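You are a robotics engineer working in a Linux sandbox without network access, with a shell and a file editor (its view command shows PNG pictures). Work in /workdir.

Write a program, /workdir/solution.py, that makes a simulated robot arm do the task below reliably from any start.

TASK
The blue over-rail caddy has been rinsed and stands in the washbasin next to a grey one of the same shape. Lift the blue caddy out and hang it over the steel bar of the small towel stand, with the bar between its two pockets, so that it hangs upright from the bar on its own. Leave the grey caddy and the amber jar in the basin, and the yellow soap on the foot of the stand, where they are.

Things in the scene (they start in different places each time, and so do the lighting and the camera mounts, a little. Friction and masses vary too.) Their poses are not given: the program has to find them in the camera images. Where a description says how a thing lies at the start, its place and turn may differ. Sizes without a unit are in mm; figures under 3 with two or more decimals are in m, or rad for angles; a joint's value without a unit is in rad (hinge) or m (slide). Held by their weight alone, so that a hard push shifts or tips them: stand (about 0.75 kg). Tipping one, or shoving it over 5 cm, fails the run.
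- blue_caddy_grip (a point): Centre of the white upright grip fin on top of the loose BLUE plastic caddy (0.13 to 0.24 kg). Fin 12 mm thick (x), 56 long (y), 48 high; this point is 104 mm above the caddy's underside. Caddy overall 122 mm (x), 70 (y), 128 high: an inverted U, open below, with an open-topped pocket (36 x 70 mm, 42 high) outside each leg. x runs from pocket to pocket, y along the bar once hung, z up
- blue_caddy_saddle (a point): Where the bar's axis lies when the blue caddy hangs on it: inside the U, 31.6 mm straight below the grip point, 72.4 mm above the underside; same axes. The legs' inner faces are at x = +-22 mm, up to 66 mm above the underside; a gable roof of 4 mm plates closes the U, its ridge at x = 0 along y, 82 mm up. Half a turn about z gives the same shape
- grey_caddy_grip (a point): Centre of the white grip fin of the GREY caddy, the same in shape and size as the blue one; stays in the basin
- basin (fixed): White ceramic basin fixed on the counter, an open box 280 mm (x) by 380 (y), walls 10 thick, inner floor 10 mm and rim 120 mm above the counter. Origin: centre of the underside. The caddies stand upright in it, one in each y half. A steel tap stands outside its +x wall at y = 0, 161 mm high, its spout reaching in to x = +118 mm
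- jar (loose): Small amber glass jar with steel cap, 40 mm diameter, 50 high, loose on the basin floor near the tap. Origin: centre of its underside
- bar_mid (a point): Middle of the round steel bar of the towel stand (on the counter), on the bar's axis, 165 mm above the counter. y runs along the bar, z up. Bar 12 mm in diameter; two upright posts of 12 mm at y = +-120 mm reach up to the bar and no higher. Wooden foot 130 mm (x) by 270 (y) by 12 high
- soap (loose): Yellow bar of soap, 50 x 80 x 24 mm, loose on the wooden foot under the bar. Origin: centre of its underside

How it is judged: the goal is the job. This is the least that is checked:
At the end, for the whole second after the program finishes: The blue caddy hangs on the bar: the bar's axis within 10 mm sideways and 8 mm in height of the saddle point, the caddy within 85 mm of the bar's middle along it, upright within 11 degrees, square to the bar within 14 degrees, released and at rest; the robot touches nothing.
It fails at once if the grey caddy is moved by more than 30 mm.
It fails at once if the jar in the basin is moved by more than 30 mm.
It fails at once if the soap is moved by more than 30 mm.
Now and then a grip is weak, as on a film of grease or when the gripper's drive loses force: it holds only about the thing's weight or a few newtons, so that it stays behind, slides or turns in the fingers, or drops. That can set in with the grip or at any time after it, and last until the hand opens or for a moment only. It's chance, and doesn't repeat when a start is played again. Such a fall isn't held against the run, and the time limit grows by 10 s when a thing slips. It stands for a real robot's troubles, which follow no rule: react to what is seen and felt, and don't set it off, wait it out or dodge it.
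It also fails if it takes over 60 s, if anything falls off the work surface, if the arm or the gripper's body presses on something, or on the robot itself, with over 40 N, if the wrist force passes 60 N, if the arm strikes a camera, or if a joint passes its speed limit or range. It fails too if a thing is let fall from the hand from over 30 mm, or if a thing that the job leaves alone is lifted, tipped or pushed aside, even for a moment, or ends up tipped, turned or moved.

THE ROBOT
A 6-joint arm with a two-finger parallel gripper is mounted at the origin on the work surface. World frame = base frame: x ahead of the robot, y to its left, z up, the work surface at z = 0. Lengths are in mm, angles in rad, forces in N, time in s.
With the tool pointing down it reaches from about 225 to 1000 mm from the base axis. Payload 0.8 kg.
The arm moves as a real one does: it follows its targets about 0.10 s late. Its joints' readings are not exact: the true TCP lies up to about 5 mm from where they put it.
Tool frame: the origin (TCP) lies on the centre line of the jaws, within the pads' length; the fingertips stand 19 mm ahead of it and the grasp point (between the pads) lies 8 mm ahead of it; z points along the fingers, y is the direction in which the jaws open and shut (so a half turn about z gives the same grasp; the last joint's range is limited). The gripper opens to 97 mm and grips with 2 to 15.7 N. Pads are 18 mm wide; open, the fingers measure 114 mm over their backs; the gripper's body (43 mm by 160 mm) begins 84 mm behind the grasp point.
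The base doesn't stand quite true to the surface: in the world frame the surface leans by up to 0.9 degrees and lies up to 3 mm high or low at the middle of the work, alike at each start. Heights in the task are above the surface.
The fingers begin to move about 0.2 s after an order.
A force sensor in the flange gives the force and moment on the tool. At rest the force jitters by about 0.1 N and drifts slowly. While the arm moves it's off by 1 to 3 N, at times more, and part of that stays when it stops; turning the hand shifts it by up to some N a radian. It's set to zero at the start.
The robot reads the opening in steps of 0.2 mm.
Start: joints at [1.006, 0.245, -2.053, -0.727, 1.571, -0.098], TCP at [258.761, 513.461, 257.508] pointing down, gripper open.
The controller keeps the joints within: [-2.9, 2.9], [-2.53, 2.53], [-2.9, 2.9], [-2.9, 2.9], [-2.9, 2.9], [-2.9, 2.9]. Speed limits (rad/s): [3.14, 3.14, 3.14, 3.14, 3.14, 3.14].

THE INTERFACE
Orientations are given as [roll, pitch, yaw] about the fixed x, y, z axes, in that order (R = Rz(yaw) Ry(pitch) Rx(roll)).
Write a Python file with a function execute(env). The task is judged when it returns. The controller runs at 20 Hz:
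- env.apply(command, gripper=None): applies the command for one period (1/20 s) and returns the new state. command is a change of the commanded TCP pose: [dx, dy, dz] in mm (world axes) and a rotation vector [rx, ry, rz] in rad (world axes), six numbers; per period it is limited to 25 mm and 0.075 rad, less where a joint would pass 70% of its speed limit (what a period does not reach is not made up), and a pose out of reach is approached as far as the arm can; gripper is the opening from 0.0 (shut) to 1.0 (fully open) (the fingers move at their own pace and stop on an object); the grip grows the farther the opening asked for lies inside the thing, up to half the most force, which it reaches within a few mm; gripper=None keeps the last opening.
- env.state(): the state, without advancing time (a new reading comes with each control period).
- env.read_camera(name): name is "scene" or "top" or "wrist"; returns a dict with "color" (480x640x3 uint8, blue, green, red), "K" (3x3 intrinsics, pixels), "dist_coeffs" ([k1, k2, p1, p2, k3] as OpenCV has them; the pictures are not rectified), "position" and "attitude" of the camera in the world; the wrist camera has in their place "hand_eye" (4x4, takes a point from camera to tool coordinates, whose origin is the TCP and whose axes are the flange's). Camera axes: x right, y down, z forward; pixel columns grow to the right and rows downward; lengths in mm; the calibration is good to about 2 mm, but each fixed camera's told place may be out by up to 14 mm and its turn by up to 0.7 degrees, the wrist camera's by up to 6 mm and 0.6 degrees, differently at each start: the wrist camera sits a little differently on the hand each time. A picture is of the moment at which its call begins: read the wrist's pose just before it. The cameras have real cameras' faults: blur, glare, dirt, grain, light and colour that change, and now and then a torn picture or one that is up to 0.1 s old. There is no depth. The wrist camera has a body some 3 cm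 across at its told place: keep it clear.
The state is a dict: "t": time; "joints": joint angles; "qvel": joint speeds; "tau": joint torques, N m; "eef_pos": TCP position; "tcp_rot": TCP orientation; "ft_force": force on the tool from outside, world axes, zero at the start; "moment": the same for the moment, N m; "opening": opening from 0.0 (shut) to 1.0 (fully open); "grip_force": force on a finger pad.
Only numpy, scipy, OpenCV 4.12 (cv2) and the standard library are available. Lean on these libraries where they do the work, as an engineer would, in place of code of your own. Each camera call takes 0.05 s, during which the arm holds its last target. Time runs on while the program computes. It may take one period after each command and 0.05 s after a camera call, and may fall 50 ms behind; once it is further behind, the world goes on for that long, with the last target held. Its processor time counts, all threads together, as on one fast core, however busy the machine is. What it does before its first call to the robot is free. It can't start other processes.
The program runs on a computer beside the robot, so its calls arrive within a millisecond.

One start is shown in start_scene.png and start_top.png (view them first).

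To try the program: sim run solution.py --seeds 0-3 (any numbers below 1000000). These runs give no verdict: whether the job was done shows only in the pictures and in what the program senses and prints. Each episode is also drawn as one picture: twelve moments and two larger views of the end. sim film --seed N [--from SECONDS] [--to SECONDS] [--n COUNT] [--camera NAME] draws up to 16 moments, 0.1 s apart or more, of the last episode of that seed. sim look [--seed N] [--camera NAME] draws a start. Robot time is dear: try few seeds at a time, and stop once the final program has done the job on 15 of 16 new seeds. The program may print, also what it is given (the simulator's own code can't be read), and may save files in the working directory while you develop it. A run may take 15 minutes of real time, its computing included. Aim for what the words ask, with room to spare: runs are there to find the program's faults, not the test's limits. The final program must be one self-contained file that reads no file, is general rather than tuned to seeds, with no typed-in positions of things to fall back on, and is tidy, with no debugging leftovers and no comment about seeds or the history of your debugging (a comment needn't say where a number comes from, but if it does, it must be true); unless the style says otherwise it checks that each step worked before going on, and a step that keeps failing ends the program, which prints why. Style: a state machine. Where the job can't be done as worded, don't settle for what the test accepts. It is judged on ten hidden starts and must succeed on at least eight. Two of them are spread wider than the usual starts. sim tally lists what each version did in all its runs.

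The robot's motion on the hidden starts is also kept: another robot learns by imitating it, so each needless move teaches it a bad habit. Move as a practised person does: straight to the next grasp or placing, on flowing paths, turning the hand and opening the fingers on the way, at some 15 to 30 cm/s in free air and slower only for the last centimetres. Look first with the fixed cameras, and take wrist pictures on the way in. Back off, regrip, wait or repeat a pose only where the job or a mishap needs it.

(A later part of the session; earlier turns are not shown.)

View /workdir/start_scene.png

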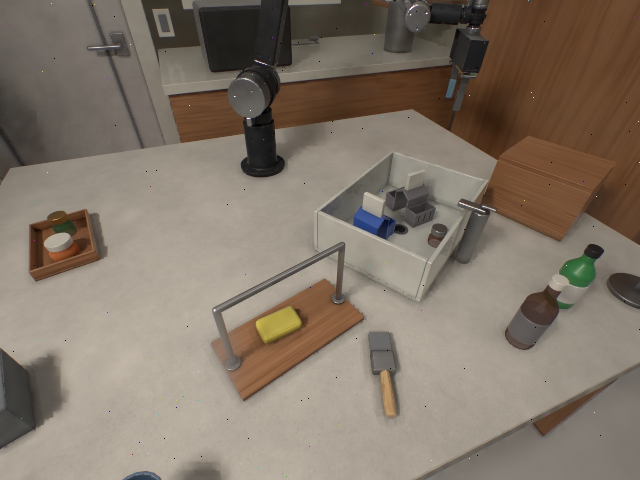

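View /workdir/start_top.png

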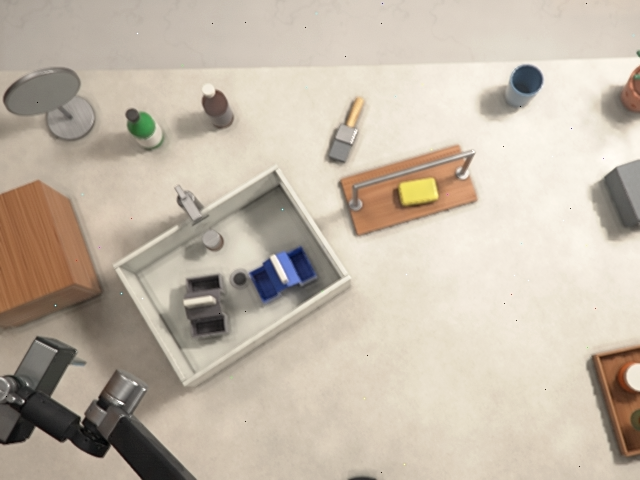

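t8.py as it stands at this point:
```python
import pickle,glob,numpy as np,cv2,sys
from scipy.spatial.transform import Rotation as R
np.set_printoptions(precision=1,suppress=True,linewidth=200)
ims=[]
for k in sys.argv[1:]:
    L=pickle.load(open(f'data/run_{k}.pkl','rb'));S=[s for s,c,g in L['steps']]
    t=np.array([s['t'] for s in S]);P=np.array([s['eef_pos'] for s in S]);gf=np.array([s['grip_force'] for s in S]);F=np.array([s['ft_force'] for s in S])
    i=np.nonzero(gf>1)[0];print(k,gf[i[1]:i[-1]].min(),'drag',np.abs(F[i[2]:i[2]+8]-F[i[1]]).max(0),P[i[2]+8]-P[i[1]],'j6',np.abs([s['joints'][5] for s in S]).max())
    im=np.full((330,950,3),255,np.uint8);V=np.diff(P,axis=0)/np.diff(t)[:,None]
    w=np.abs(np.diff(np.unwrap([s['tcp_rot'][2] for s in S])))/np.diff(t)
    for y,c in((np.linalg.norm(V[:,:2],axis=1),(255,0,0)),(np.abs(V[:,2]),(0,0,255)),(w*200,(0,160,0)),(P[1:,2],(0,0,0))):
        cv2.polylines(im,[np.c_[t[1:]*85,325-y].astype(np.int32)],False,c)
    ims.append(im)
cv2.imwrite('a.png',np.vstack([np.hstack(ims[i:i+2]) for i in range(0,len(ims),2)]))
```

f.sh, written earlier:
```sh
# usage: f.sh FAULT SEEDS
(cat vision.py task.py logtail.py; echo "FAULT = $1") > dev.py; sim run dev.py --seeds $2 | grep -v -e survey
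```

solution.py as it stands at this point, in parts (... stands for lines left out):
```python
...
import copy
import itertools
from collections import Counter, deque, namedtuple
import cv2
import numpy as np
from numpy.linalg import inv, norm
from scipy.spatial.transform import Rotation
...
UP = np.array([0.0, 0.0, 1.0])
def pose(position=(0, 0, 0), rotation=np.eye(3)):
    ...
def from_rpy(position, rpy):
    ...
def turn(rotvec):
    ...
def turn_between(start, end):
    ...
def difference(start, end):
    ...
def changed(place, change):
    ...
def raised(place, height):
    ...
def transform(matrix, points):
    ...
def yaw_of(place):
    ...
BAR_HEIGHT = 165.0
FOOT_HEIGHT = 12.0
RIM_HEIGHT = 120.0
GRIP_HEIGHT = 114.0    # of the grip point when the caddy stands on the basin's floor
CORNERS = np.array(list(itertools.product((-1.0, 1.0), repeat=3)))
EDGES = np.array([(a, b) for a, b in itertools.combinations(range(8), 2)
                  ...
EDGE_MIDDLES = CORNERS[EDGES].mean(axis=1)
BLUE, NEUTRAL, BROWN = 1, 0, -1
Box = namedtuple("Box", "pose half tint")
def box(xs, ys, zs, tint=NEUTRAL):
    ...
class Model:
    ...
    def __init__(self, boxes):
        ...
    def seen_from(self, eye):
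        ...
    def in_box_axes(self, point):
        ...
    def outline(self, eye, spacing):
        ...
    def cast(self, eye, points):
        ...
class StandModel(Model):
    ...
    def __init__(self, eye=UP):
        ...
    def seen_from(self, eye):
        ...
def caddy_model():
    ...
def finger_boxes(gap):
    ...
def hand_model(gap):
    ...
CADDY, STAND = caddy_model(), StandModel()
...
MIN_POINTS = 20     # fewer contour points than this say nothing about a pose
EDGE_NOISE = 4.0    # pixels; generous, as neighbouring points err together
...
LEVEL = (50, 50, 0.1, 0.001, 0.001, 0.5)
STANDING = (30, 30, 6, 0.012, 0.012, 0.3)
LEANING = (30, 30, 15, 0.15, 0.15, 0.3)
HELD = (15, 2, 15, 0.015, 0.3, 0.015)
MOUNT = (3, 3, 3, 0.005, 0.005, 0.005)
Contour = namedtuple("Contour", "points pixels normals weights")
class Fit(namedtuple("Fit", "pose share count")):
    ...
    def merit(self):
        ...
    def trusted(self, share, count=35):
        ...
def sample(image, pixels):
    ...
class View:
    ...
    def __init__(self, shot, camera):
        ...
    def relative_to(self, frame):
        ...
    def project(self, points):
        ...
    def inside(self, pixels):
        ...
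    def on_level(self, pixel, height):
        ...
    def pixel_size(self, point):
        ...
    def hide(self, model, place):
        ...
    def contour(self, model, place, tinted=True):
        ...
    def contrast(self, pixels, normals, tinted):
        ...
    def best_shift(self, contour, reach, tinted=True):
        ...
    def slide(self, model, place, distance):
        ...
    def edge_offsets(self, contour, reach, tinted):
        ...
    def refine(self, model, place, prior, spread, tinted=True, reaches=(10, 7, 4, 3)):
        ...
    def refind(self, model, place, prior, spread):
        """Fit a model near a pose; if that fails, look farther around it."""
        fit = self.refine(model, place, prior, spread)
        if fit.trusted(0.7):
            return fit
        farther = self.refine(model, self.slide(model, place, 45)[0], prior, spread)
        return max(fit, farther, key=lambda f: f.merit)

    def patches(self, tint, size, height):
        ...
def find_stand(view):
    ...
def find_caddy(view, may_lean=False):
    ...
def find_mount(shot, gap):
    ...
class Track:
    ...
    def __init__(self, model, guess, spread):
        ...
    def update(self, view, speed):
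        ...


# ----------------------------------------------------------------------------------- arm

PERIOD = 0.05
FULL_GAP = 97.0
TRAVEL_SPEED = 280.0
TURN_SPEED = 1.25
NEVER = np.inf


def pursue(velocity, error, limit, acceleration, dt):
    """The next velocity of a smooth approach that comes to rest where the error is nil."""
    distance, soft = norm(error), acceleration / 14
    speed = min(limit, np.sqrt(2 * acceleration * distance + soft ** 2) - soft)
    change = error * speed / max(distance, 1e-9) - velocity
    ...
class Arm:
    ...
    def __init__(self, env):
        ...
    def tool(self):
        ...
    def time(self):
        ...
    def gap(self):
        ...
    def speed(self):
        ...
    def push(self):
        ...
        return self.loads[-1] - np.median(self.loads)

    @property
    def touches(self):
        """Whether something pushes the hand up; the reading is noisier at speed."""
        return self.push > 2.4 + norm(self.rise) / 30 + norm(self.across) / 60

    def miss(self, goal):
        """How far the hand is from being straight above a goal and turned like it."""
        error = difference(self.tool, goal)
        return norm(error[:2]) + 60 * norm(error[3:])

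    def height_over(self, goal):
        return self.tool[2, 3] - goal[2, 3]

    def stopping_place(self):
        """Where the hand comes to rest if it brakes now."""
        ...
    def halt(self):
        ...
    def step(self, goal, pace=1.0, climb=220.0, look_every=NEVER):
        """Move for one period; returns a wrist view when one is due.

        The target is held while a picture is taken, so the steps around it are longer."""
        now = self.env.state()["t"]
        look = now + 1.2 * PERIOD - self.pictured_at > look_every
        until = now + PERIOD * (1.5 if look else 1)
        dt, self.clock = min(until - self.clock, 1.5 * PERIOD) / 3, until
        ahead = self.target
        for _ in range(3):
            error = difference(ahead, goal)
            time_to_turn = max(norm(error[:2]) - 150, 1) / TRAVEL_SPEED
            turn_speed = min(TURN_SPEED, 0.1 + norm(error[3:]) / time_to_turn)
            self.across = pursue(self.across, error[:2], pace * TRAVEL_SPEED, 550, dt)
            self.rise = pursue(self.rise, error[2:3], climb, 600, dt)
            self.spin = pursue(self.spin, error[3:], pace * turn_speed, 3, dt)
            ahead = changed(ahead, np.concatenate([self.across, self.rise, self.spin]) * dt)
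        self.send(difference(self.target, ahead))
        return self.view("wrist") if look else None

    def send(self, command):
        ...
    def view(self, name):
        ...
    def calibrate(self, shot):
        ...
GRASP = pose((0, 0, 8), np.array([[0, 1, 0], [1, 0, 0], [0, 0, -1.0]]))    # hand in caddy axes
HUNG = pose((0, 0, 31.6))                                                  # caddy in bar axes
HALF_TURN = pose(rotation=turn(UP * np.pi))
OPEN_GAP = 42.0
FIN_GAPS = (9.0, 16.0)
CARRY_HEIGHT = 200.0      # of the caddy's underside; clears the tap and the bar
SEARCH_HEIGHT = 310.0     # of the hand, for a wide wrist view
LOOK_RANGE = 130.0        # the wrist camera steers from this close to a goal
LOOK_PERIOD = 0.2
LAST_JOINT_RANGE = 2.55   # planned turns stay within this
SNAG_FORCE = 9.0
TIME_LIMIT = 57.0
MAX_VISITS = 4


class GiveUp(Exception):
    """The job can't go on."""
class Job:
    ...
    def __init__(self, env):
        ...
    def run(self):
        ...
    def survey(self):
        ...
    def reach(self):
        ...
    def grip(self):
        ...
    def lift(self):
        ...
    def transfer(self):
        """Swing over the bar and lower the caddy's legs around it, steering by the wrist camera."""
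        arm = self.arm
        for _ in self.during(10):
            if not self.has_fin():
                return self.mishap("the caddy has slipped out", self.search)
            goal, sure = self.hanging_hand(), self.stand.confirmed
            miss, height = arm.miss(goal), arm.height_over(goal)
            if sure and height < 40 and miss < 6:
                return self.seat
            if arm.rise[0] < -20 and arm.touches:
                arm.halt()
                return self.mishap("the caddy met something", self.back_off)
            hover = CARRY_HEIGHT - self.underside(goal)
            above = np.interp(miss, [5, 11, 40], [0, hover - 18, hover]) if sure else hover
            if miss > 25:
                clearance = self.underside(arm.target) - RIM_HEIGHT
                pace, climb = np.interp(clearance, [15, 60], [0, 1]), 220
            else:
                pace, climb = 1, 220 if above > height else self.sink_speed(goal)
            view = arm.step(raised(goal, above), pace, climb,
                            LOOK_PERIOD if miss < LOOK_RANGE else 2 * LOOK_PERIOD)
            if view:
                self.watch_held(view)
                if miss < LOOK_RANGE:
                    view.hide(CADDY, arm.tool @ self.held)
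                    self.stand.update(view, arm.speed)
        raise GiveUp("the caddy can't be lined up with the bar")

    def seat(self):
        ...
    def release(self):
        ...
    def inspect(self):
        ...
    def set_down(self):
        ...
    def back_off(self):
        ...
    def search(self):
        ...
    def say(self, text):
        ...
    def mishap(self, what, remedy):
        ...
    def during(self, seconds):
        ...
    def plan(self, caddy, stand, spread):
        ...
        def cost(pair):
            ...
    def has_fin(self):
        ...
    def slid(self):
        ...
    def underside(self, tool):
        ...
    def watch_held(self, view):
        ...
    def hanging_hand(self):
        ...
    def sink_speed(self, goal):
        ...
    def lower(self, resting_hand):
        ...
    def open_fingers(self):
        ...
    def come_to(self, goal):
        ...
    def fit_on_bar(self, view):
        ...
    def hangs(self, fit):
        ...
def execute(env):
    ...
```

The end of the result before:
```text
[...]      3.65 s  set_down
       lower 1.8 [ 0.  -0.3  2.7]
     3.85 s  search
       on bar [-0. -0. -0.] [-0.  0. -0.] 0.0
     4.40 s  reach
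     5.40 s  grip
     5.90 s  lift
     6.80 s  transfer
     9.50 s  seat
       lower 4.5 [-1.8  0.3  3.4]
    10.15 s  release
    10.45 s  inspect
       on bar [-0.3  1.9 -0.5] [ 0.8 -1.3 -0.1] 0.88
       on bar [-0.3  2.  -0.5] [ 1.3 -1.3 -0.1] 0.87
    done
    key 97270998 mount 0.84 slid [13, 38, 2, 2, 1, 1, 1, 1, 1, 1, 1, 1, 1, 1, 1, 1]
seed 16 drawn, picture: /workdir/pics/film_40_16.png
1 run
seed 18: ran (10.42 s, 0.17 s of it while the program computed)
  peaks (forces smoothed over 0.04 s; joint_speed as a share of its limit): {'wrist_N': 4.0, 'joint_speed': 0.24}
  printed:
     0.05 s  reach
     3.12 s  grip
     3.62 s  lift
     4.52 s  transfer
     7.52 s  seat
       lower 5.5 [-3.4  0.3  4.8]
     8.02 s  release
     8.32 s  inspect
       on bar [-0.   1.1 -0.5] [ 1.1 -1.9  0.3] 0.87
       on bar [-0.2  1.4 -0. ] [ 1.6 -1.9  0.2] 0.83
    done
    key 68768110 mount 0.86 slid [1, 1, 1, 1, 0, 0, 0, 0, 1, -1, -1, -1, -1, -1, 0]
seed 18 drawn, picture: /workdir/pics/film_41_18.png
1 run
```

```bash
cd /workdir; bash f.sh "(1.5,1.6,12.3)" 18; bash f.sh "None
_g = Job.grip
def grip(self):
    self.caddy.pose = self.caddy.pose @ pose(rotation=turn([0.22,0,0]))
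    for _ in range(12): self.arm.step(self.caddy.pose @ GRASP)
    return _g(self)
Job.grip = grip" 17
```

```text
seed 18: ran (11.38 s, 0.18 s of it while the program computed)
  peaks (forces smoothed over 0.04 s; joint_speed as a share of its limit): {'wrist_N': 4.08, 'joint_speed': 0.24}
  printed:
     0.05 s  reach
     3.13 s  grip
     3.63 s  lift
     4.53 s  transfer
     8.43 s  seat
       lower 5.1 [-2.8 -0.1  4.7]
     8.98 s  release
     9.28 s  inspect
       on bar [-0.2  1.2 -0.9] [ 1.5 -1.8  0.1] 0.79
       on bar [-0.3  1.7  0.1] [ 1.2 -1.7  0.2] 0.85
    done
    key 68768110 mount 0.86 slid [1, 1, 1, 1, 0, 2, 2, 2, 3, 2, 2, 2, 2, 2, 2, 2, 2, 2, 2, 2]
seed 18 drawn, picture: /workdir/pics/film_42_18.png
1 run
seed 17: ran (11.83 s, 0.18 s of it while the program computed)
  peaks (forces smoothed over 0.04 s; joint_speed as a share of its limit): {'wrist_N': 5.18, 'joint_speed': 0.66}
  printed:
     0.05 s  reach
     3.88 s  grip
     4.98 s  lift
     5.88 s  transfer
     8.33 s  seat
       lower -0.7 [-4.2 -0.7  6.7]
     9.43 s  release
     9.73 s  inspect
       on bar [-0.3 -0.1  3.3] [ 1.  -1.4  0.2] 0.89
       on bar [-0.4  0.1  3.5] [ 0.9 -1.6  0.1] 0.83
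    done
    key 71324566 mount 0.77 slid [0, -1, -1, 1, 0, -1, -1, 1, 0, 1, 1, 1, 1]
seed 17 drawn, picture: /workdir/pics/film_43_17.png
1 run
```

```bash
cd /workdir; python3 - <<'E'
import pickle,numpy as np
from scipy.spatial.transform import Rotation as R
np.set_printoptions(precision=1,suppress=True,linewidth=200)
G=np.array([[0,1,0],[1,0,0],[0,0,-1.]])
for k in (68768110,71324566):
    L=pickle.load(open(f'data/run_{k}.pkl','rb'))
    for t,h in L['held']:
        s=min(L['steps'],key=lambda x:abs(x[0]['t']-t))[0]
        print('%.2f'%t,h[:3,3],np.degrees(R.from_matrix(h[:3,:3]@G).as_rotvec()),s['eef_pos'],np.degrees(s['tcp_rot']))
    print(L['stand'][:3,3])
E
```

View /workdir/pics/film_42_18.png

```text
4.03 [-2.2  0.2  8.8] [-0.1  1.2  0.1] [582.  196.1 137.2] [179.5   0.5 -19.6]
4.23 [-1.8  0.2  8.6] [-0.   0.7  0. ] [583.1 196.4 168.6] [179.6   0.4 -19.6]
4.43 [-2.   0.   8.8] [-0.   0.9  0.1] [583.8 196.6 216.5] [179.7   0.3 -19.6]
4.83 [-1.8  0.1  8.8] [-0.   0.7  0.1] [580.7 181.2 298.6] [180.   -0.1 -24.9]
5.23 [-1.3 -0.   7.8] [-0.1  0.7  0.2] [553.   84.8 316.1] [-179.9   -0.2  -42.6]
5.63 [-1.8 -0.  10.4] [-0.1  0.7  0.2] [519.9 -22.6 315.3] [-179.9   -0.2  -59.3]
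6.03 [-1.7 -0.1 10.2] [-0.1  0.8  0.2] [ 487.6 -130.2  318.7] [-179.7   -0.3  -71.9]
6.23 [-1.  -0.1  9.7] [-0.1  0.4  0.2] [ 470.2 -182.6  318.7] [-179.8   -0.4  -73.3]
6.43 [-1.2  0.1 10.8] [-0.2  0.1  0.2] [ 451.3 -228.2  317.7] [-179.9   -0.3  -73.4]
6.63 [-1.1 -0.1  9.6] [-0.   0.5  0.2] [ 441.1 -259.8  317.3] [-179.9   -0.3  -73.4]
6.83 [-1.2 -0.   9.6] [-0.   0.6  0.2] [ 438.4 -277.   310. ] [-179.9   -0.4  -73.3]
7.03 [-1.2  0.1  9.7] [0.  0.5 0.2] [ 438.8 -282.1  287.4] [-179.7   -0.6  -73.3]
7.23 [-1.4 -0.1  9.8] [-0.1  0.6  0.2] [ 438.3 -282.2  254.4] [-179.8   -0.4  -73.3]
7.43 [-1.7 -0.1 10. ] [-0.1  0.8  0.1] [ 437.4 -281.6  230.6] [-180.    -0.2  -73.3]
7.63 [-1.3 -0.1 10.2] [-0.1  0.5  0.2] [ 434.4 -281.5  227.3] [179.5   0.6 -73.3]
7.83 [-1.3 -0.2  9.8] [-0.1  0.5  0.2] [ 437.1 -289.9  256.5] [179.5   0.6 -73.4]
8.03 [-1.2 -0.1  9.7] [-0.1  0.5  0.2] [ 438.9 -292.5  277.9] [179.8   0.2 -73.4]
8.23 [-1.1 -0.1  9.7] [-0.   0.4  0.2] [ 442.9 -296.2  275.4] [-179.5   -0.9  -73.4]
8.43 [-1.3 -0.1  9.9] [-0.1  0.6  0.2] [ 442.5 -296.3  246.3] [-179.6   -0.6  -73.4]
8.63 [-1.5 -0.1 10. ] [-0.1  0.7  0.2] [ 441.9 -295.7  227.4] [-179.8   -0.4  -73.4]
[ 439.9 -294.   175.1]
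5.38 [-1.4  0.8  8.3] [  0.  -12.1   0.4] [ 438.5 -130.4  140.6] [-179.6  -12.1   13.5]
5.58 [-1.2  0.6  6.7] [  0.1 -12.    0.7] [ 437.9 -130.1  173.4] [-179.4  -11.9   13.5]
5.78 [-0.4  0.8  7.2] [  0.3 -13.    0.5] [ 438.7 -130.5  222.1] [-179.6  -12.1   13.5]
6.18 [-1.2  0.9  8.6] [  0.  -13.    0.4] [ 441.3 -117.8  299. ] [-180.   -12.5    7.3]
6.58 [-1.9  0.5  8.3] [ -0.1 -12.3   0.3] [451.4 -26.8 310.5] [179.8 -12.5 -17.4]
6.98 [-0.5  0.1  6.9] [ -0.2 -12.9   0.3] [461.2  72.  312.6] [180.  -12.5 -43. ]
7.18 [-0.5  0.1  7.2] [ -0.2 -12.9   0.3] [466.  116.7 311.9] [179.9 -12.5 -54.5]
7.38 [-0.9  0.6  8.6] [ -0.1 -12.9   0.2] [470.8 159.7 311.4] [179.9 -12.7 -64.2]
7.58 [-1.2  0.5  8.5] [ -0.2 -12.7   0.1] [476.6 187.  312.5] [179.9 -12.8 -69.4]
7.78 [-0.9  0.3  8.5] [ -0.3 -12.6   0.1] [490.6 194.9 309.9] [179.9 -12.9 -70.7]
7.98 [-0.9  0.4  8.8] [ -0.3 -12.7   0.2] [501.  195.1 296.8] [-179.4  -12.9  -71.1]
8.18 [-0.8  0.4  8.7] [ -0.3 -12.8   0.1] [501.7 194.5 264.8] [-179.5  -12.9  -71.1]
8.38 [-0.9  0.5  8.6] [ -0.2 -12.6   0.2] [501.5 194.4 236.1] [-179.6  -12.9  -71.1]
[498.6 190.8 166.2]
```

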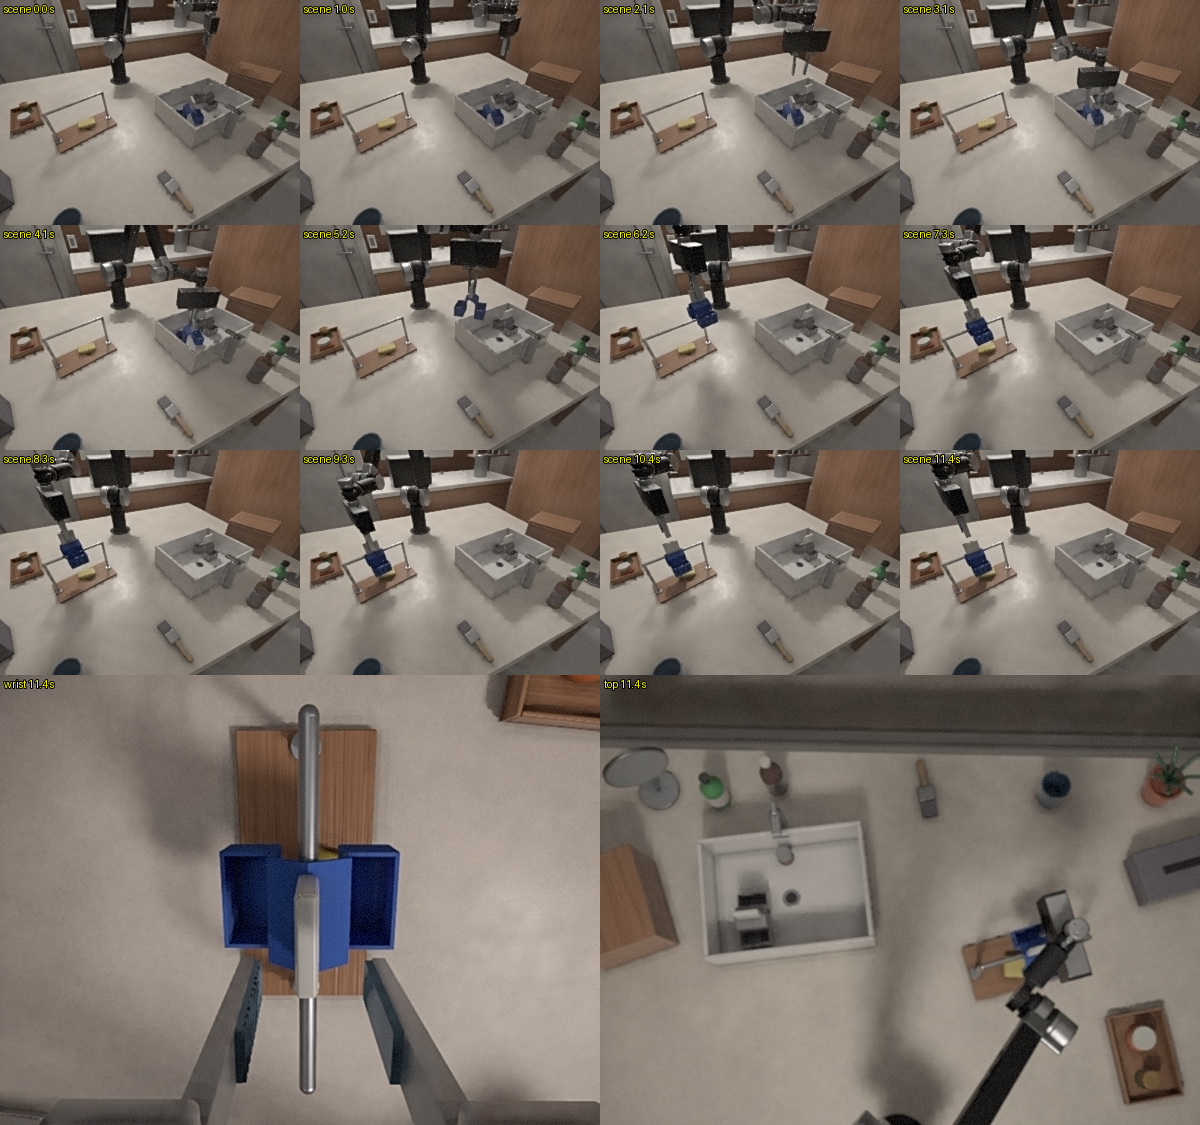

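```bash
cd /workdir; python3 - <<'E'
s=open('solution.py').read()
def r(a,b):
    global s
    assert s.count(a)==1,a
    s=s.replace(a,b)
r('''    def miss(self, goal):
        """How far the hand is from being straight above a goal and turned like it."""
        error = difference(self.tool, goal)
        return norm(error[:2]) + 60 * norm(error[3:])
''','''    def miss(self, goal, slack=0.0):
        """How far the hand is from being straight above a goal and turned like it.

        An error of up to slack along the pads' width doesn't count."""
        error = difference(self.tool, goal)
        along, aside, _ = turn(-UP * yaw_of(goal)) @ error[:3]
        return np.hypot(max(abs(along) - slack, 0), aside) + 60 * norm(error[3:])
''')
r('''            goal, sure = self.hanging_hand(), self.stand.confirmed
            miss, height = arm.miss(goal), arm''','''            goal, sure = self.hanging_hand(), self.stand.confirmed
            miss, height = arm.miss(goal, BAR_SLACK), arm''')
r("LOOK_PERIOD = 0.2\n","LOOK_PERIOD = 0.2\nBAR_SLACK = 20.0          # an error along the bar is made up on the way down\n")
r('''"""Fit a model near a pose; if that fails, look farther around it."""''','''"""Fit a model near a pose; unless nearly all of it agrees, look farther around too."""''')
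r("if fit.trusted(0.7):","if fit.trusted(0.9):")
open('solution.py','w').write(s)
E
bash f.sh None 18;  bash f.sh None 20-22; python3 t8.py $(ls -t data/run_* | head -4 | tr -dc '0-9\n')
```

View /workdir/a.png

```text
seed 18: ran (10.17 s, 0.17 s of it while the program computed)
  peaks (forces smoothed over 0.04 s; joint_speed as a share of its limit): {'wrist_N': 3.48, 'joint_speed': 0.24}
  printed:
     0.05 s  reach
     3.12 s  grip
     3.62 s  lift
     4.53 s  transfer
     7.22 s  seat
       lower 5.2 [-2.5  0.   3.8]
     7.78 s  release
     8.07 s  inspect
       on bar [-0.2  0.9  0.9] [-0.1 -1.1  0.4] 0.79
       on bar [-0.4  1.4 -0.2] [ 1.3 -1.   0.1] 0.79
    done
    key 68768110 mount 0.86 slid [1, 1, 1, 1, 0, 0, 0, 0, 0, -1, -1, 0, 0, 0]
seed 18 drawn, picture: /workdir/pics/film_44_18.png
1 run
seed 20: ran (10.26 s, 0.21 s of it while the program computed)
  peaks (forces smoothed over 0.04 s; joint_speed as a share of its limit): {'wrist_N': 3.8, 'joint_speed': 0.32}
  printed:
     0.05 s  reach
     2.71 s  grip
     3.21 s  lift
     4.11 s  transfer
     7.31 s  seat
       lower 5.3 [-1.5  0.1  3.1]
     7.86 s  release
     8.16 s  inspect
       on bar [ 0.6  1.5 -1.2] [ 0.1 -1.6  0.1] 0.88
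       on bar [ 0.6  1.5 -1.6] [ 0.1 -1.7  0.2] 0.86
    done
    key 72860465 mount 0.78 slid [-1, 0, 0, -1, -1, -1, 0, -1, -1, 0, 0, 0, 0, 0, 0]
seed 21: ran (11.89 s, 0.19 s of it while the program computed)
  peaks (forces smoothed over 0.04 s; joint_speed as a share of its limit): {'wrist_N': 6.5, 'joint_speed': 0.31}
  printed:
     0.05 s  reach
     4.04 s  grip
     4.54 s  lift
     5.44 s  transfer
     8.24 s  seat
       lower -2.2 [-1.1 -1.   5.1]
     9.49 s  release
     9.79 s  inspect
       on bar [0.8 1.6 1.2] [-1.9  0.   0.2] 0.81
       on bar [1.1 1.8 2. ] [-1.5 -0.1 -0. ] 0.76
    done
    key 64109341 mount 0.88 slid [0, -1, -1, 0, -1, 1, 2, 2, 2, 2, 2, 2, 2, 2]
seed 22: ran (10.74 s, 0.19 s of it while the program computed)
  peaks (forces smoothed over 0.04 s; joint_speed as a share of its limit): {'wrist_N': 6.99, 'joint_speed': 0.31}
  printed:
     0.05 s  reach
     3.34 s  grip
     3.84 s  lift
     4.79 s  transfer
     7.59 s  seat
       lower 2.5 [-3.  -0.5  6.1]
     8.39 s  release
     8.69 s  inspect
       on bar [-0.7  1.3 -0.1] [ 1.3 -0.3  0.1] 0.89
       on bar [-0.8  1.4  0.5] [ 1.2 -0.4 -0.4] 0.81
    done
    key 66314217 mount 0.95 slid [1, 1, 1, 1, 1, 1, 1, 3, 4, 7, 7, 8, 8, 8]
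seed 20 drawn, picture: /workdir/pics/film_47_20.png
seed 21 drawn, picture: /workdir/pics/film_47_21.png
seed 22 drawn, picture: /workdir/pics/film_47_22.png
3 run
66314217 7.840878814458847 drag [1.3 1.2 3. ] [-4.6 -1.  15.2] j6 0.5848450049627948
72860465 7.847718000411987 drag [2.5 1.6 4.8] [-3.7 -1.3 28. ] j6 1.1815286276691537
64109341 7.847670614719391 drag [2.1 0.9 4.3] [-3.5  1.2 25.7] j6 1.9872780230436589
68768110 7.846175730228424 drag [1.4 0.7 3.7] [-3.5 -0.8 24.8] j6 0.9064174976712684
```

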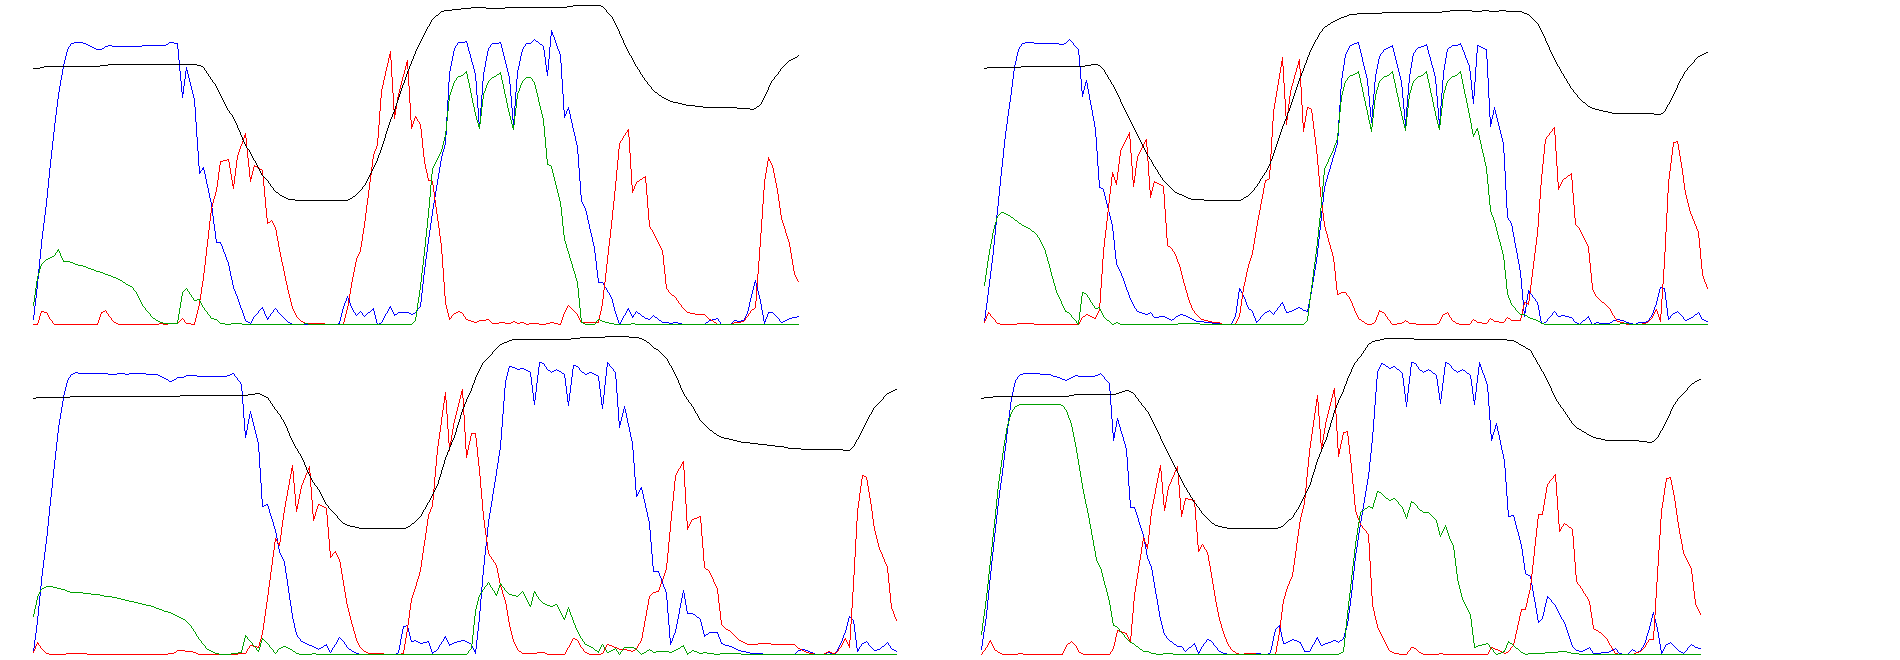

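```bash
cd /workdir; python3 - <<'E'
s=open('solution.py').read()
def r(a,b):
    global s
    assert s.count(a)==1,a
    s=s.replace(a,b)
r("TURN_SPEED = 1.25\n","TURN_SPEED = 1.25\nTURN_SPEED_LOOKING = 0.98    # leaves room for the longer steps around a picture\n")
r("        ahead = self.target\n","        fastest_turn = TURN_SPEED if look_every == NEVER else TURN_SPEED_LOOKING\n        ahead = self.target\n")
r("min(TURN_SPEED, 0.1","min(fastest_turn, 0.1")
open('solution.py','w').write(s)
E
awk 'length>100' solution.py; sim run solution.py --seeds 1000-1007 > r1.txt; grep -v -E ' s  (survey|reach|grip|lift|transfer|seat|release|inspect)$|printed' r1.txt
```

```text
seed 1000: ran (9.59 s, 0.19 s of it while the program computed)
  peaks (forces smoothed over 0.04 s; joint_speed as a share of its limit): {'wrist_N': 3.46, 'joint_speed': 0.5}
    done: the blue caddy hangs on the bar
seed 1001: ran (11.69 s, 0.19 s of it while the program computed)
  peaks (forces smoothed over 0.04 s; joint_speed as a share of its limit): {'wrist_N': 4.19, 'joint_speed': 0.27}
    done: the blue caddy hangs on the bar
seed 1002: ran (10.04 s, 0.19 s of it while the program computed)
  peaks (forces smoothed over 0.04 s; joint_speed as a share of its limit): {'wrist_N': 4.97, 'joint_speed': 0.28}
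    done: the blue caddy hangs on the bar
seed 1003: ran (13.03 s, 0.23 s of it while the program computed)
  peaks (forces smoothed over 0.04 s; joint_speed as a share of its limit): {'wrist_N': 5.74, 'joint_speed': 0.41}
    done: the blue caddy hangs on the bar
seed 1004: ran (10.86 s, 0.16 s of it while the program computed)
  peaks (forces smoothed over 0.04 s; joint_speed as a share of its limit): {'wrist_N': 4.45, 'joint_speed': 0.37}
    done: the blue caddy hangs on the bar
seed 1005: ran (11.11 s, 0.16 s of it while the program computed)
  peaks (forces smoothed over 0.04 s; joint_speed as a share of its limit): {'wrist_N': 4.34, 'joint_speed': 0.26}
    done: the blue caddy hangs on the bar
seed 1006: ran (10.55 s, 0.2 s of it while the program computed)
  peaks (forces smoothed over 0.04 s; joint_speed as a share of its limit): {'wrist_N': 3.85, 'joint_speed': 0.43}
    done: the blue caddy hangs on the bar
seed 1007: ran (9.77 s, 0.17 s of it while the program computed)
  peaks (forces smoothed over 0.04 s; joint_speed as a share of its limit): {'wrist_N': 5.93, 'joint_speed': 0.28}
    done: the blue caddy hangs on the bar
seed 1000 drawn, picture: /workdir/pics/film_55_1000.png
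seed 1001 drawn, picture: /workdir/pics/film_55_1001.png
seed 1002 drawn, picture: /workdir/pics/film_55_1002.png
seed 1003 drawn, picture: /workdir/pics/film_55_1003.png
seed 1004 drawn, picture: /workdir/pics/film_55_1004.png
seed 1005 drawn, picture: /workdir/pics/film_55_1005.png
seed 1006 drawn, picture: /workdir/pics/film_55_1006.png
seed 1007 drawn, picture: /workdir/pics/film_55_1007.png
8 run
```

```bash
cd /workdir; sim run solution.py --seeds 1008-1015 > r2.txt; grep -v -E ' s  (survey|reach|grip|lift|transfer|seat|release|inspect)$|printed|drawn' r2.txt; grep -A11 'seed 1003: ran' r1.txt; python3 - <<'E'
import cv2,glob,numpy as np
for name,rng in(('a',range(1000,1008)),('b',range(1008,1016))):
    rows=[]
    for s in rng:
        im=cv2.imread(glob.glob(f'pics/film_*_{s}.png')[0])
        sc=np.vstack([im[:225,:300],im[450:675,900:]])
        rows.append(cv2.resize(np.hstack([sc,im[675:1125,100:500],im[675:1125,600:]]),None,fx=.75,fy=.75,interpolation=cv2.INTER_AREA))
    cv2.imwrite(name+'.png',np.vstack([np.hstack(rows[i:i+2]) for i in range(0,8,2)]))
E
```

View /workdir/a.png

View /workdir/b.png

```text
seed 1008: ran (9.77 s, 0.17 s of it while the program computed)
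  peaks (forces smoothed over 0.04 s; joint_speed as a share of its limit): {'wrist_N': 6.67, 'joint_speed': 0.36}
    done: the blue caddy hangs on the bar
seed 1009: ran (12.22 s, 0.17 s of it while the program computed)
  peaks (forces smoothed over 0.04 s; joint_speed as a share of its limit): {'wrist_N': 4.43, 'joint_speed': 0.52}
    done: the blue caddy hangs on the bar
seed 1010: ran (10.37 s, 0.17 s of it while the program computed)
  peaks (forces smoothed over 0.04 s; joint_speed as a share of its limit): {'wrist_N': 4.31, 'joint_speed': 0.55}
    done: the blue caddy hangs on the bar
seed 1011: ran (9.97 s, 0.17 s of it while the program computed)
  peaks (forces smoothed over 0.04 s; joint_speed as a share of its limit): {'wrist_N': 3.34, 'joint_speed': 0.26}
    done: the blue caddy hangs on the bar
seed 1012: ran (11.77 s, 0.17 s of it while the program computed)
  peaks (forces smoothed over 0.04 s; joint_speed as a share of its limit): {'wrist_N': 5.62, 'joint_speed': 0.25}
    done: the blue caddy hangs on the bar
seed 1013: ran (12.61 s, 0.16 s of it while the program computed)
  peaks (forces smoothed over 0.04 s; joint_speed as a share of its limit): {'wrist_N': 4.01, 'joint_speed': 0.27}
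    done: the blue caddy hangs on the bar
seed 1014: ran (9.77 s, 0.17 s of it while the program computed)
  peaks (forces smoothed over 0.04 s; joint_speed as a share of its limit): {'wrist_N': 6.71, 'joint_speed': 0.36}
    done: the blue caddy hangs on the bar
seed 1015: ran (9.82 s, 0.17 s of it while the program computed)
  peaks (forces smoothed over 0.04 s; joint_speed as a share of its limit): {'wrist_N': 4.86, 'joint_speed': 0.58}
    done: the blue caddy hangs on the bar
8 run
seed 1003: ran (13.03 s, 0.23 s of it while the program computed)
  peaks (forces smoothed over 0.04 s; joint_speed as a share of its limit): {'wrist_N': 5.74, 'joint_speed': 0.41}
  printed:
     0.00 s  survey
     0.05 s  reach
     4.88 s  grip
     5.38 s  lift
     6.33 s  transfer
     9.73 s  seat
    10.63 s  release
    10.93 s  inspect
    done: the blue caddy hangs on the bar
```

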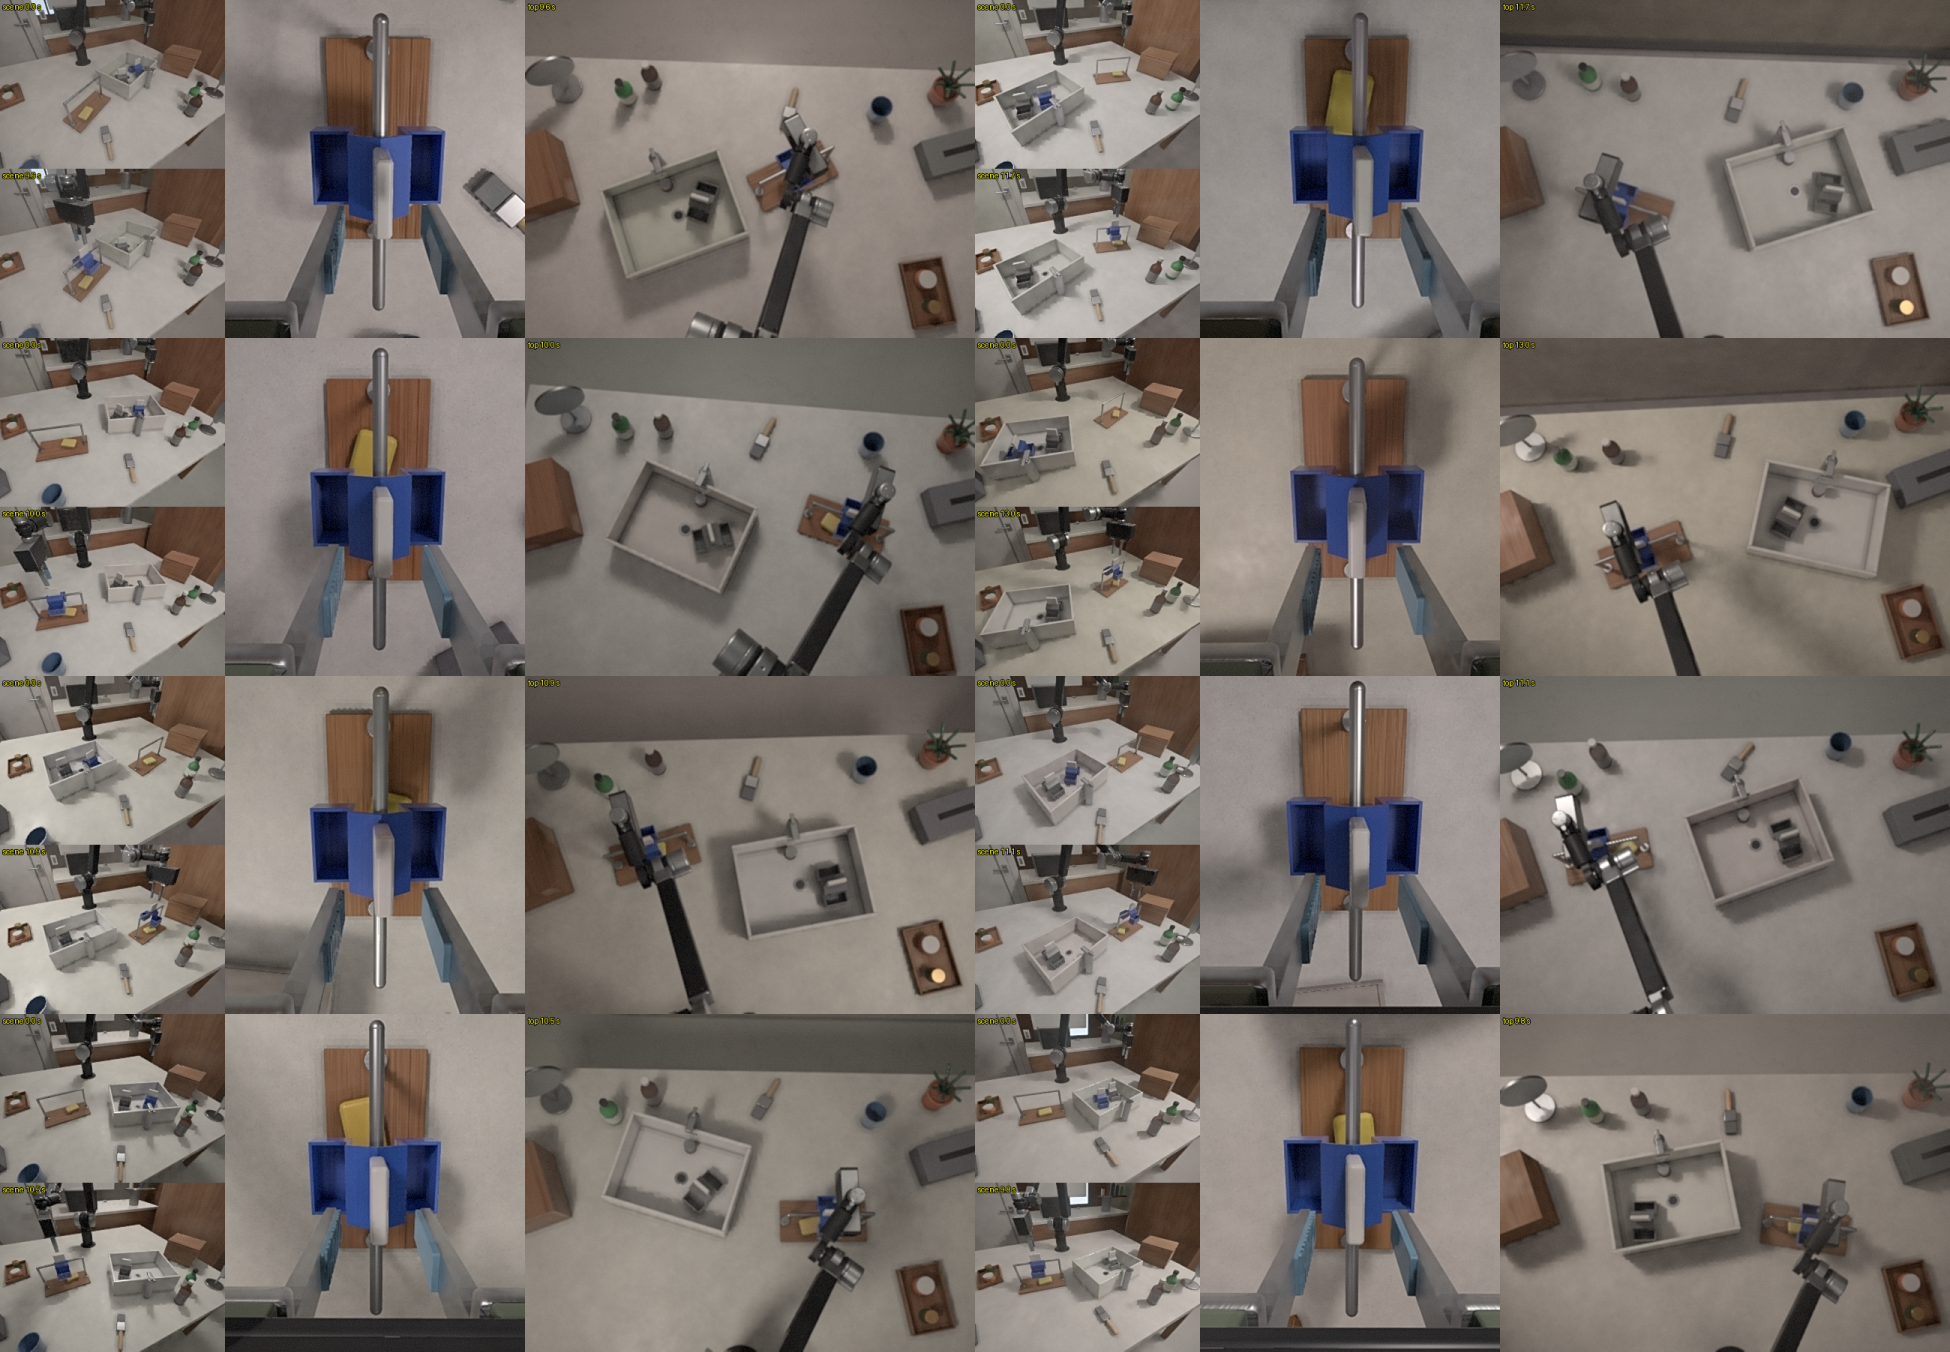

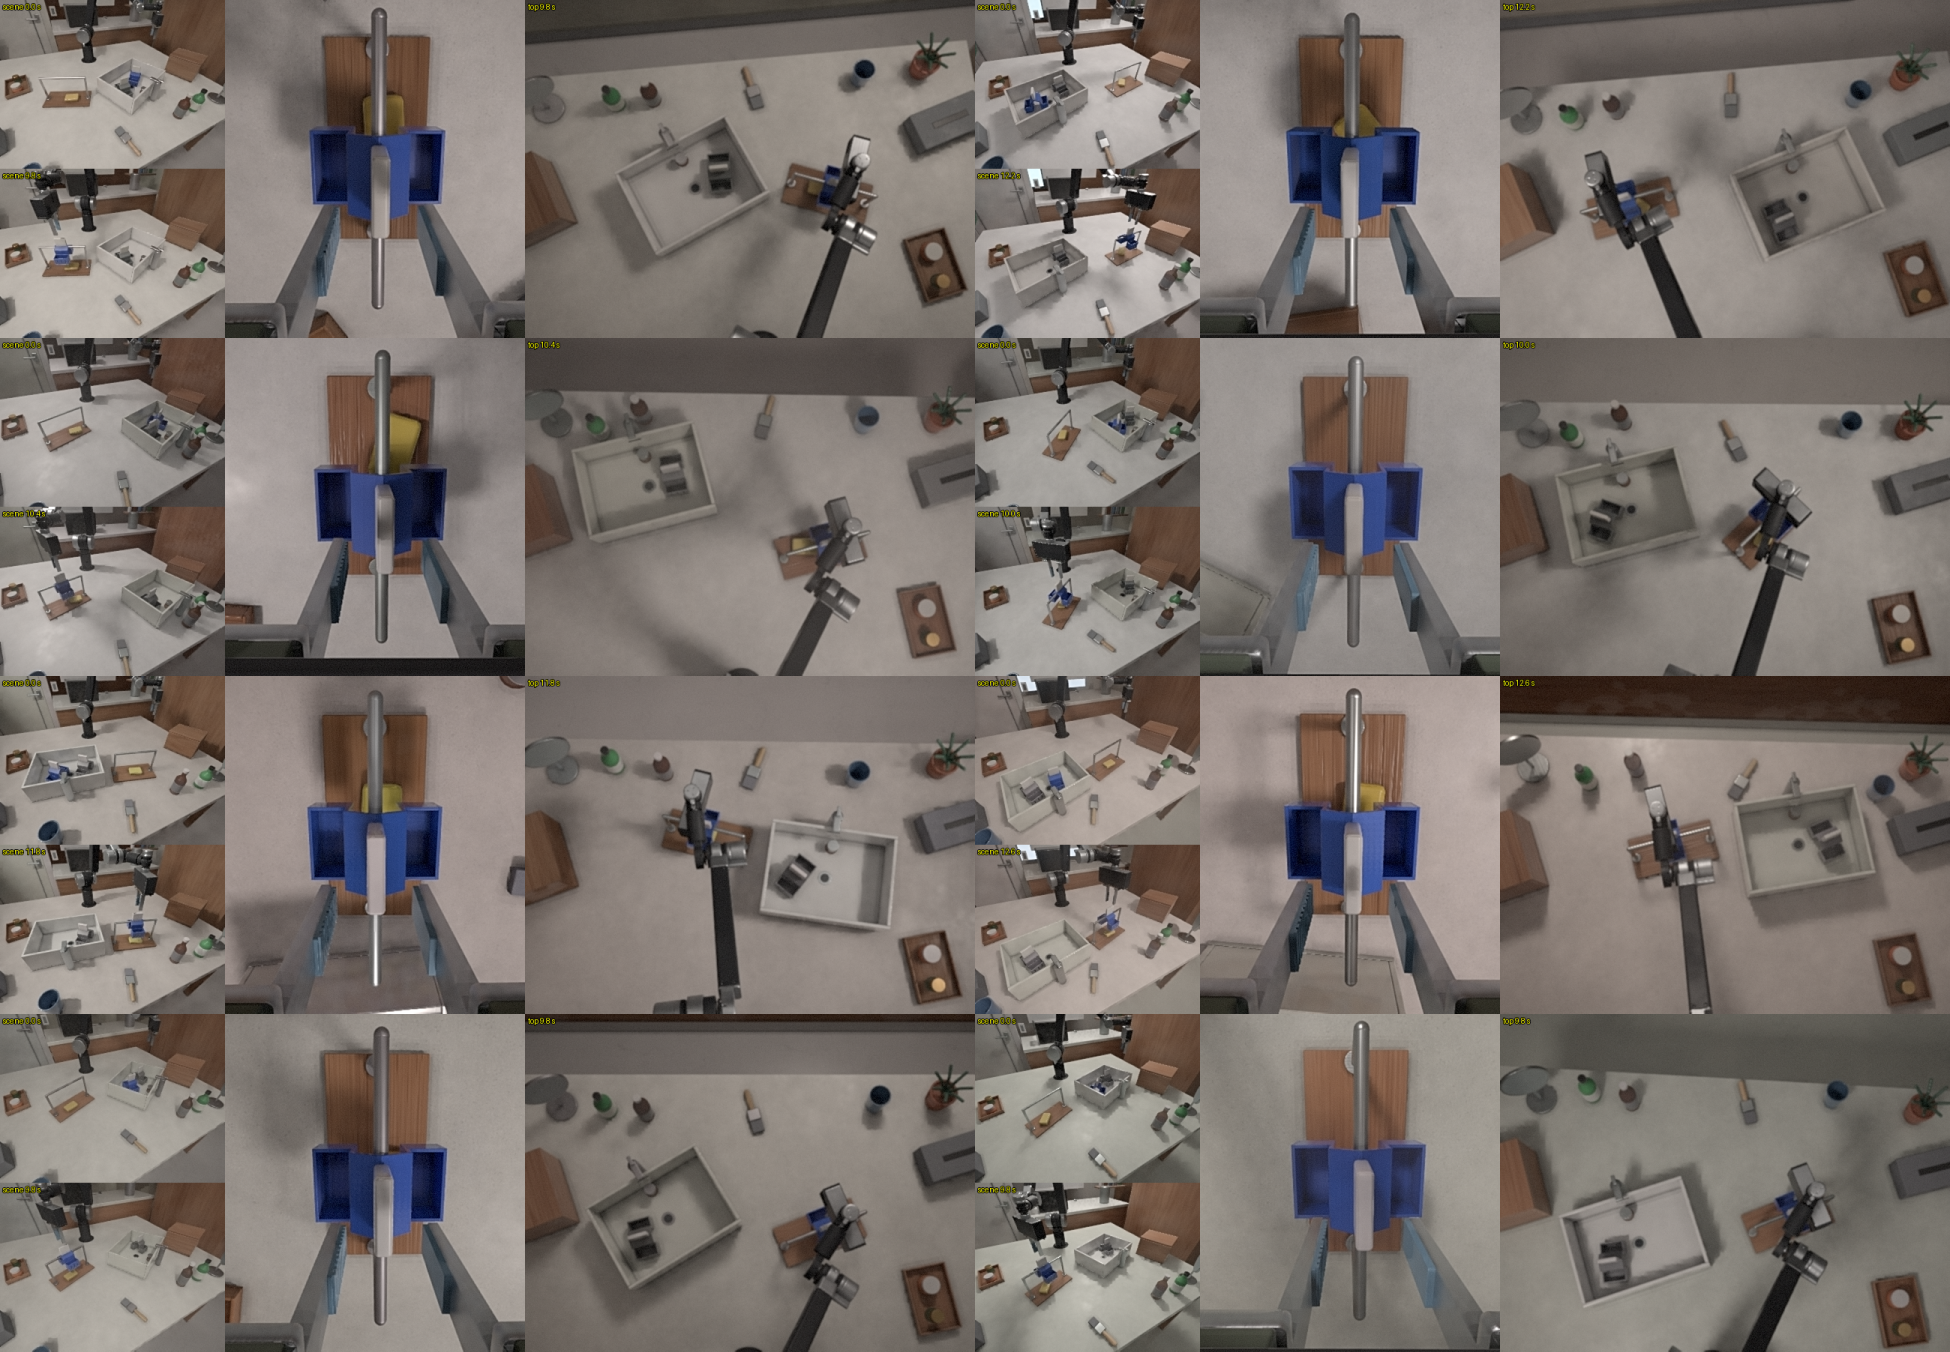

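```bash
cd /workdir; sim tally | tail -12; mkdir -p scratch; mv t?.py v1.py task.py task1.py vision.py dev.py dbg.py grab.py logtail.py f.sh r?.txt a.png b.png meanfinger.png looks data scratch/; grep -nE "open\(|pickle|seed" solution.py; wc -l solution.py; ls
```

```text
version 12, dev.py: 4 runs, on seeds 16-19; peak wrist force 10 N, highest fall 0 mm, largest shift of a thing to be left alone 2 mm
version 13, dev.py: 1 runs, on seeds 16; peak wrist force 13 N, highest fall 0 mm, largest shift of a thing to be left alone 1 mm
version 14, dev.py: 1 runs, on seeds 17; peak wrist force 15 N, highest fall 0 mm, largest shift of a thing to be left alone 0 mm
version 15, dev.py: 1 runs, on seeds 18; peak wrist force 9 N, highest fall 0 mm, largest shift of a thing to be left alone 2 mm
version 16, dev.py: 1 runs, on seeds 19; peak wrist force 10 N, highest fall 47 mm, largest shift of a thing to be left alone 0 mm
version 17, dev.py: 1 runs, on seeds 10; peak wrist force 4 N, highest fall 106 mm, largest shift of a thing to be left alone 0 mm
version 18, dev.py: 1 runs, on seeds 16; peak wrist force 4 N, highest fall 0 mm, largest shift of a thing to be left alone 0 mm
version 19, dev.py: 1 runs, on seeds 18; peak wrist force 4 N, highest fall 0 mm, largest shift of a thing to be left alone 0 mm
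version 20, dev.py: 1 runs, on seeds 18; peak wrist force 4 N, highest fall 0 mm, largest shift of a thing to be left alone 0 mm
version 21, dev.py: 1 runs, on seeds 17; peak wrist force 5 N, highest fall 0 mm, largest shift of a thing to be left alone 0 mm
version 22, dev.py: 4 runs, on seeds 18,20-22; peak wrist force 7 N, highest fall 0 mm, largest shift of a thing to be left alone 0 mm
version 23, solution.py as it stands: 16 runs, on seeds 1000-1015; peak wrist force 7 N, highest fall 0 mm, largest shift of a thing to be left alone 1 mm
903 solution.py
pics
scratch
solution.py
start_scene.png
start_top.png
```

```bash
cd /workdir; sim tally | head -12
```

```text
versions 1-11: 30 runs
version 12, dev.py: 4 runs, on seeds 16-19; peak wrist force 10 N, highest fall 0 mm, largest shift of a thing to be left alone 2 mm
version 13, dev.py: 1 runs, on seeds 16; peak wrist force 13 N, highest fall 0 mm, largest shift of a thing to be left alone 1 mm
version 14, dev.py: 1 runs, on seeds 17; peak wrist force 15 N, highest fall 0 mm, largest shift of a thing to be left alone 0 mm
version 15, dev.py: 1 runs, on seeds 18; peak wrist force 9 N, highest fall 0 mm, largest shift of a thing to be left alone 2 mm
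version 16, dev.py: 1 runs, on seeds 19; peak wrist force 10 N, highest fall 47 mm, largest shift of a thing to be left alone 0 mm
version 17, dev.py: 1 runs, on seeds 10; peak wrist force 4 N, highest fall 106 mm, largest shift of a thing to be left alone 0 mm
version 18, dev.py: 1 runs, on seeds 16; peak wrist force 4 N, highest fall 0 mm, largest shift of a thing to be left alone 0 mm
version 19, dev.py: 1 runs, on seeds 18; peak wrist force 4 N, highest fall 0 mm, largest shift of a thing to be left alone 0 mm
version 20, dev.py: 1 runs, on seeds 18; peak wrist force 4 N, highest fall 0 mm, largest shift of a thing to be left alone 0 mm
version 21, dev.py: 1 runs, on seeds 17; peak wrist force 5 N, highest fall 0 mm, largest shift of a thing to be left alone 0 mm
version 22, dev.py: 4 runs, on seeds 18,20-22; peak wrist force 7 N, highest fall 0 mm, largest shift of a thing to be left alone 0 mm
```

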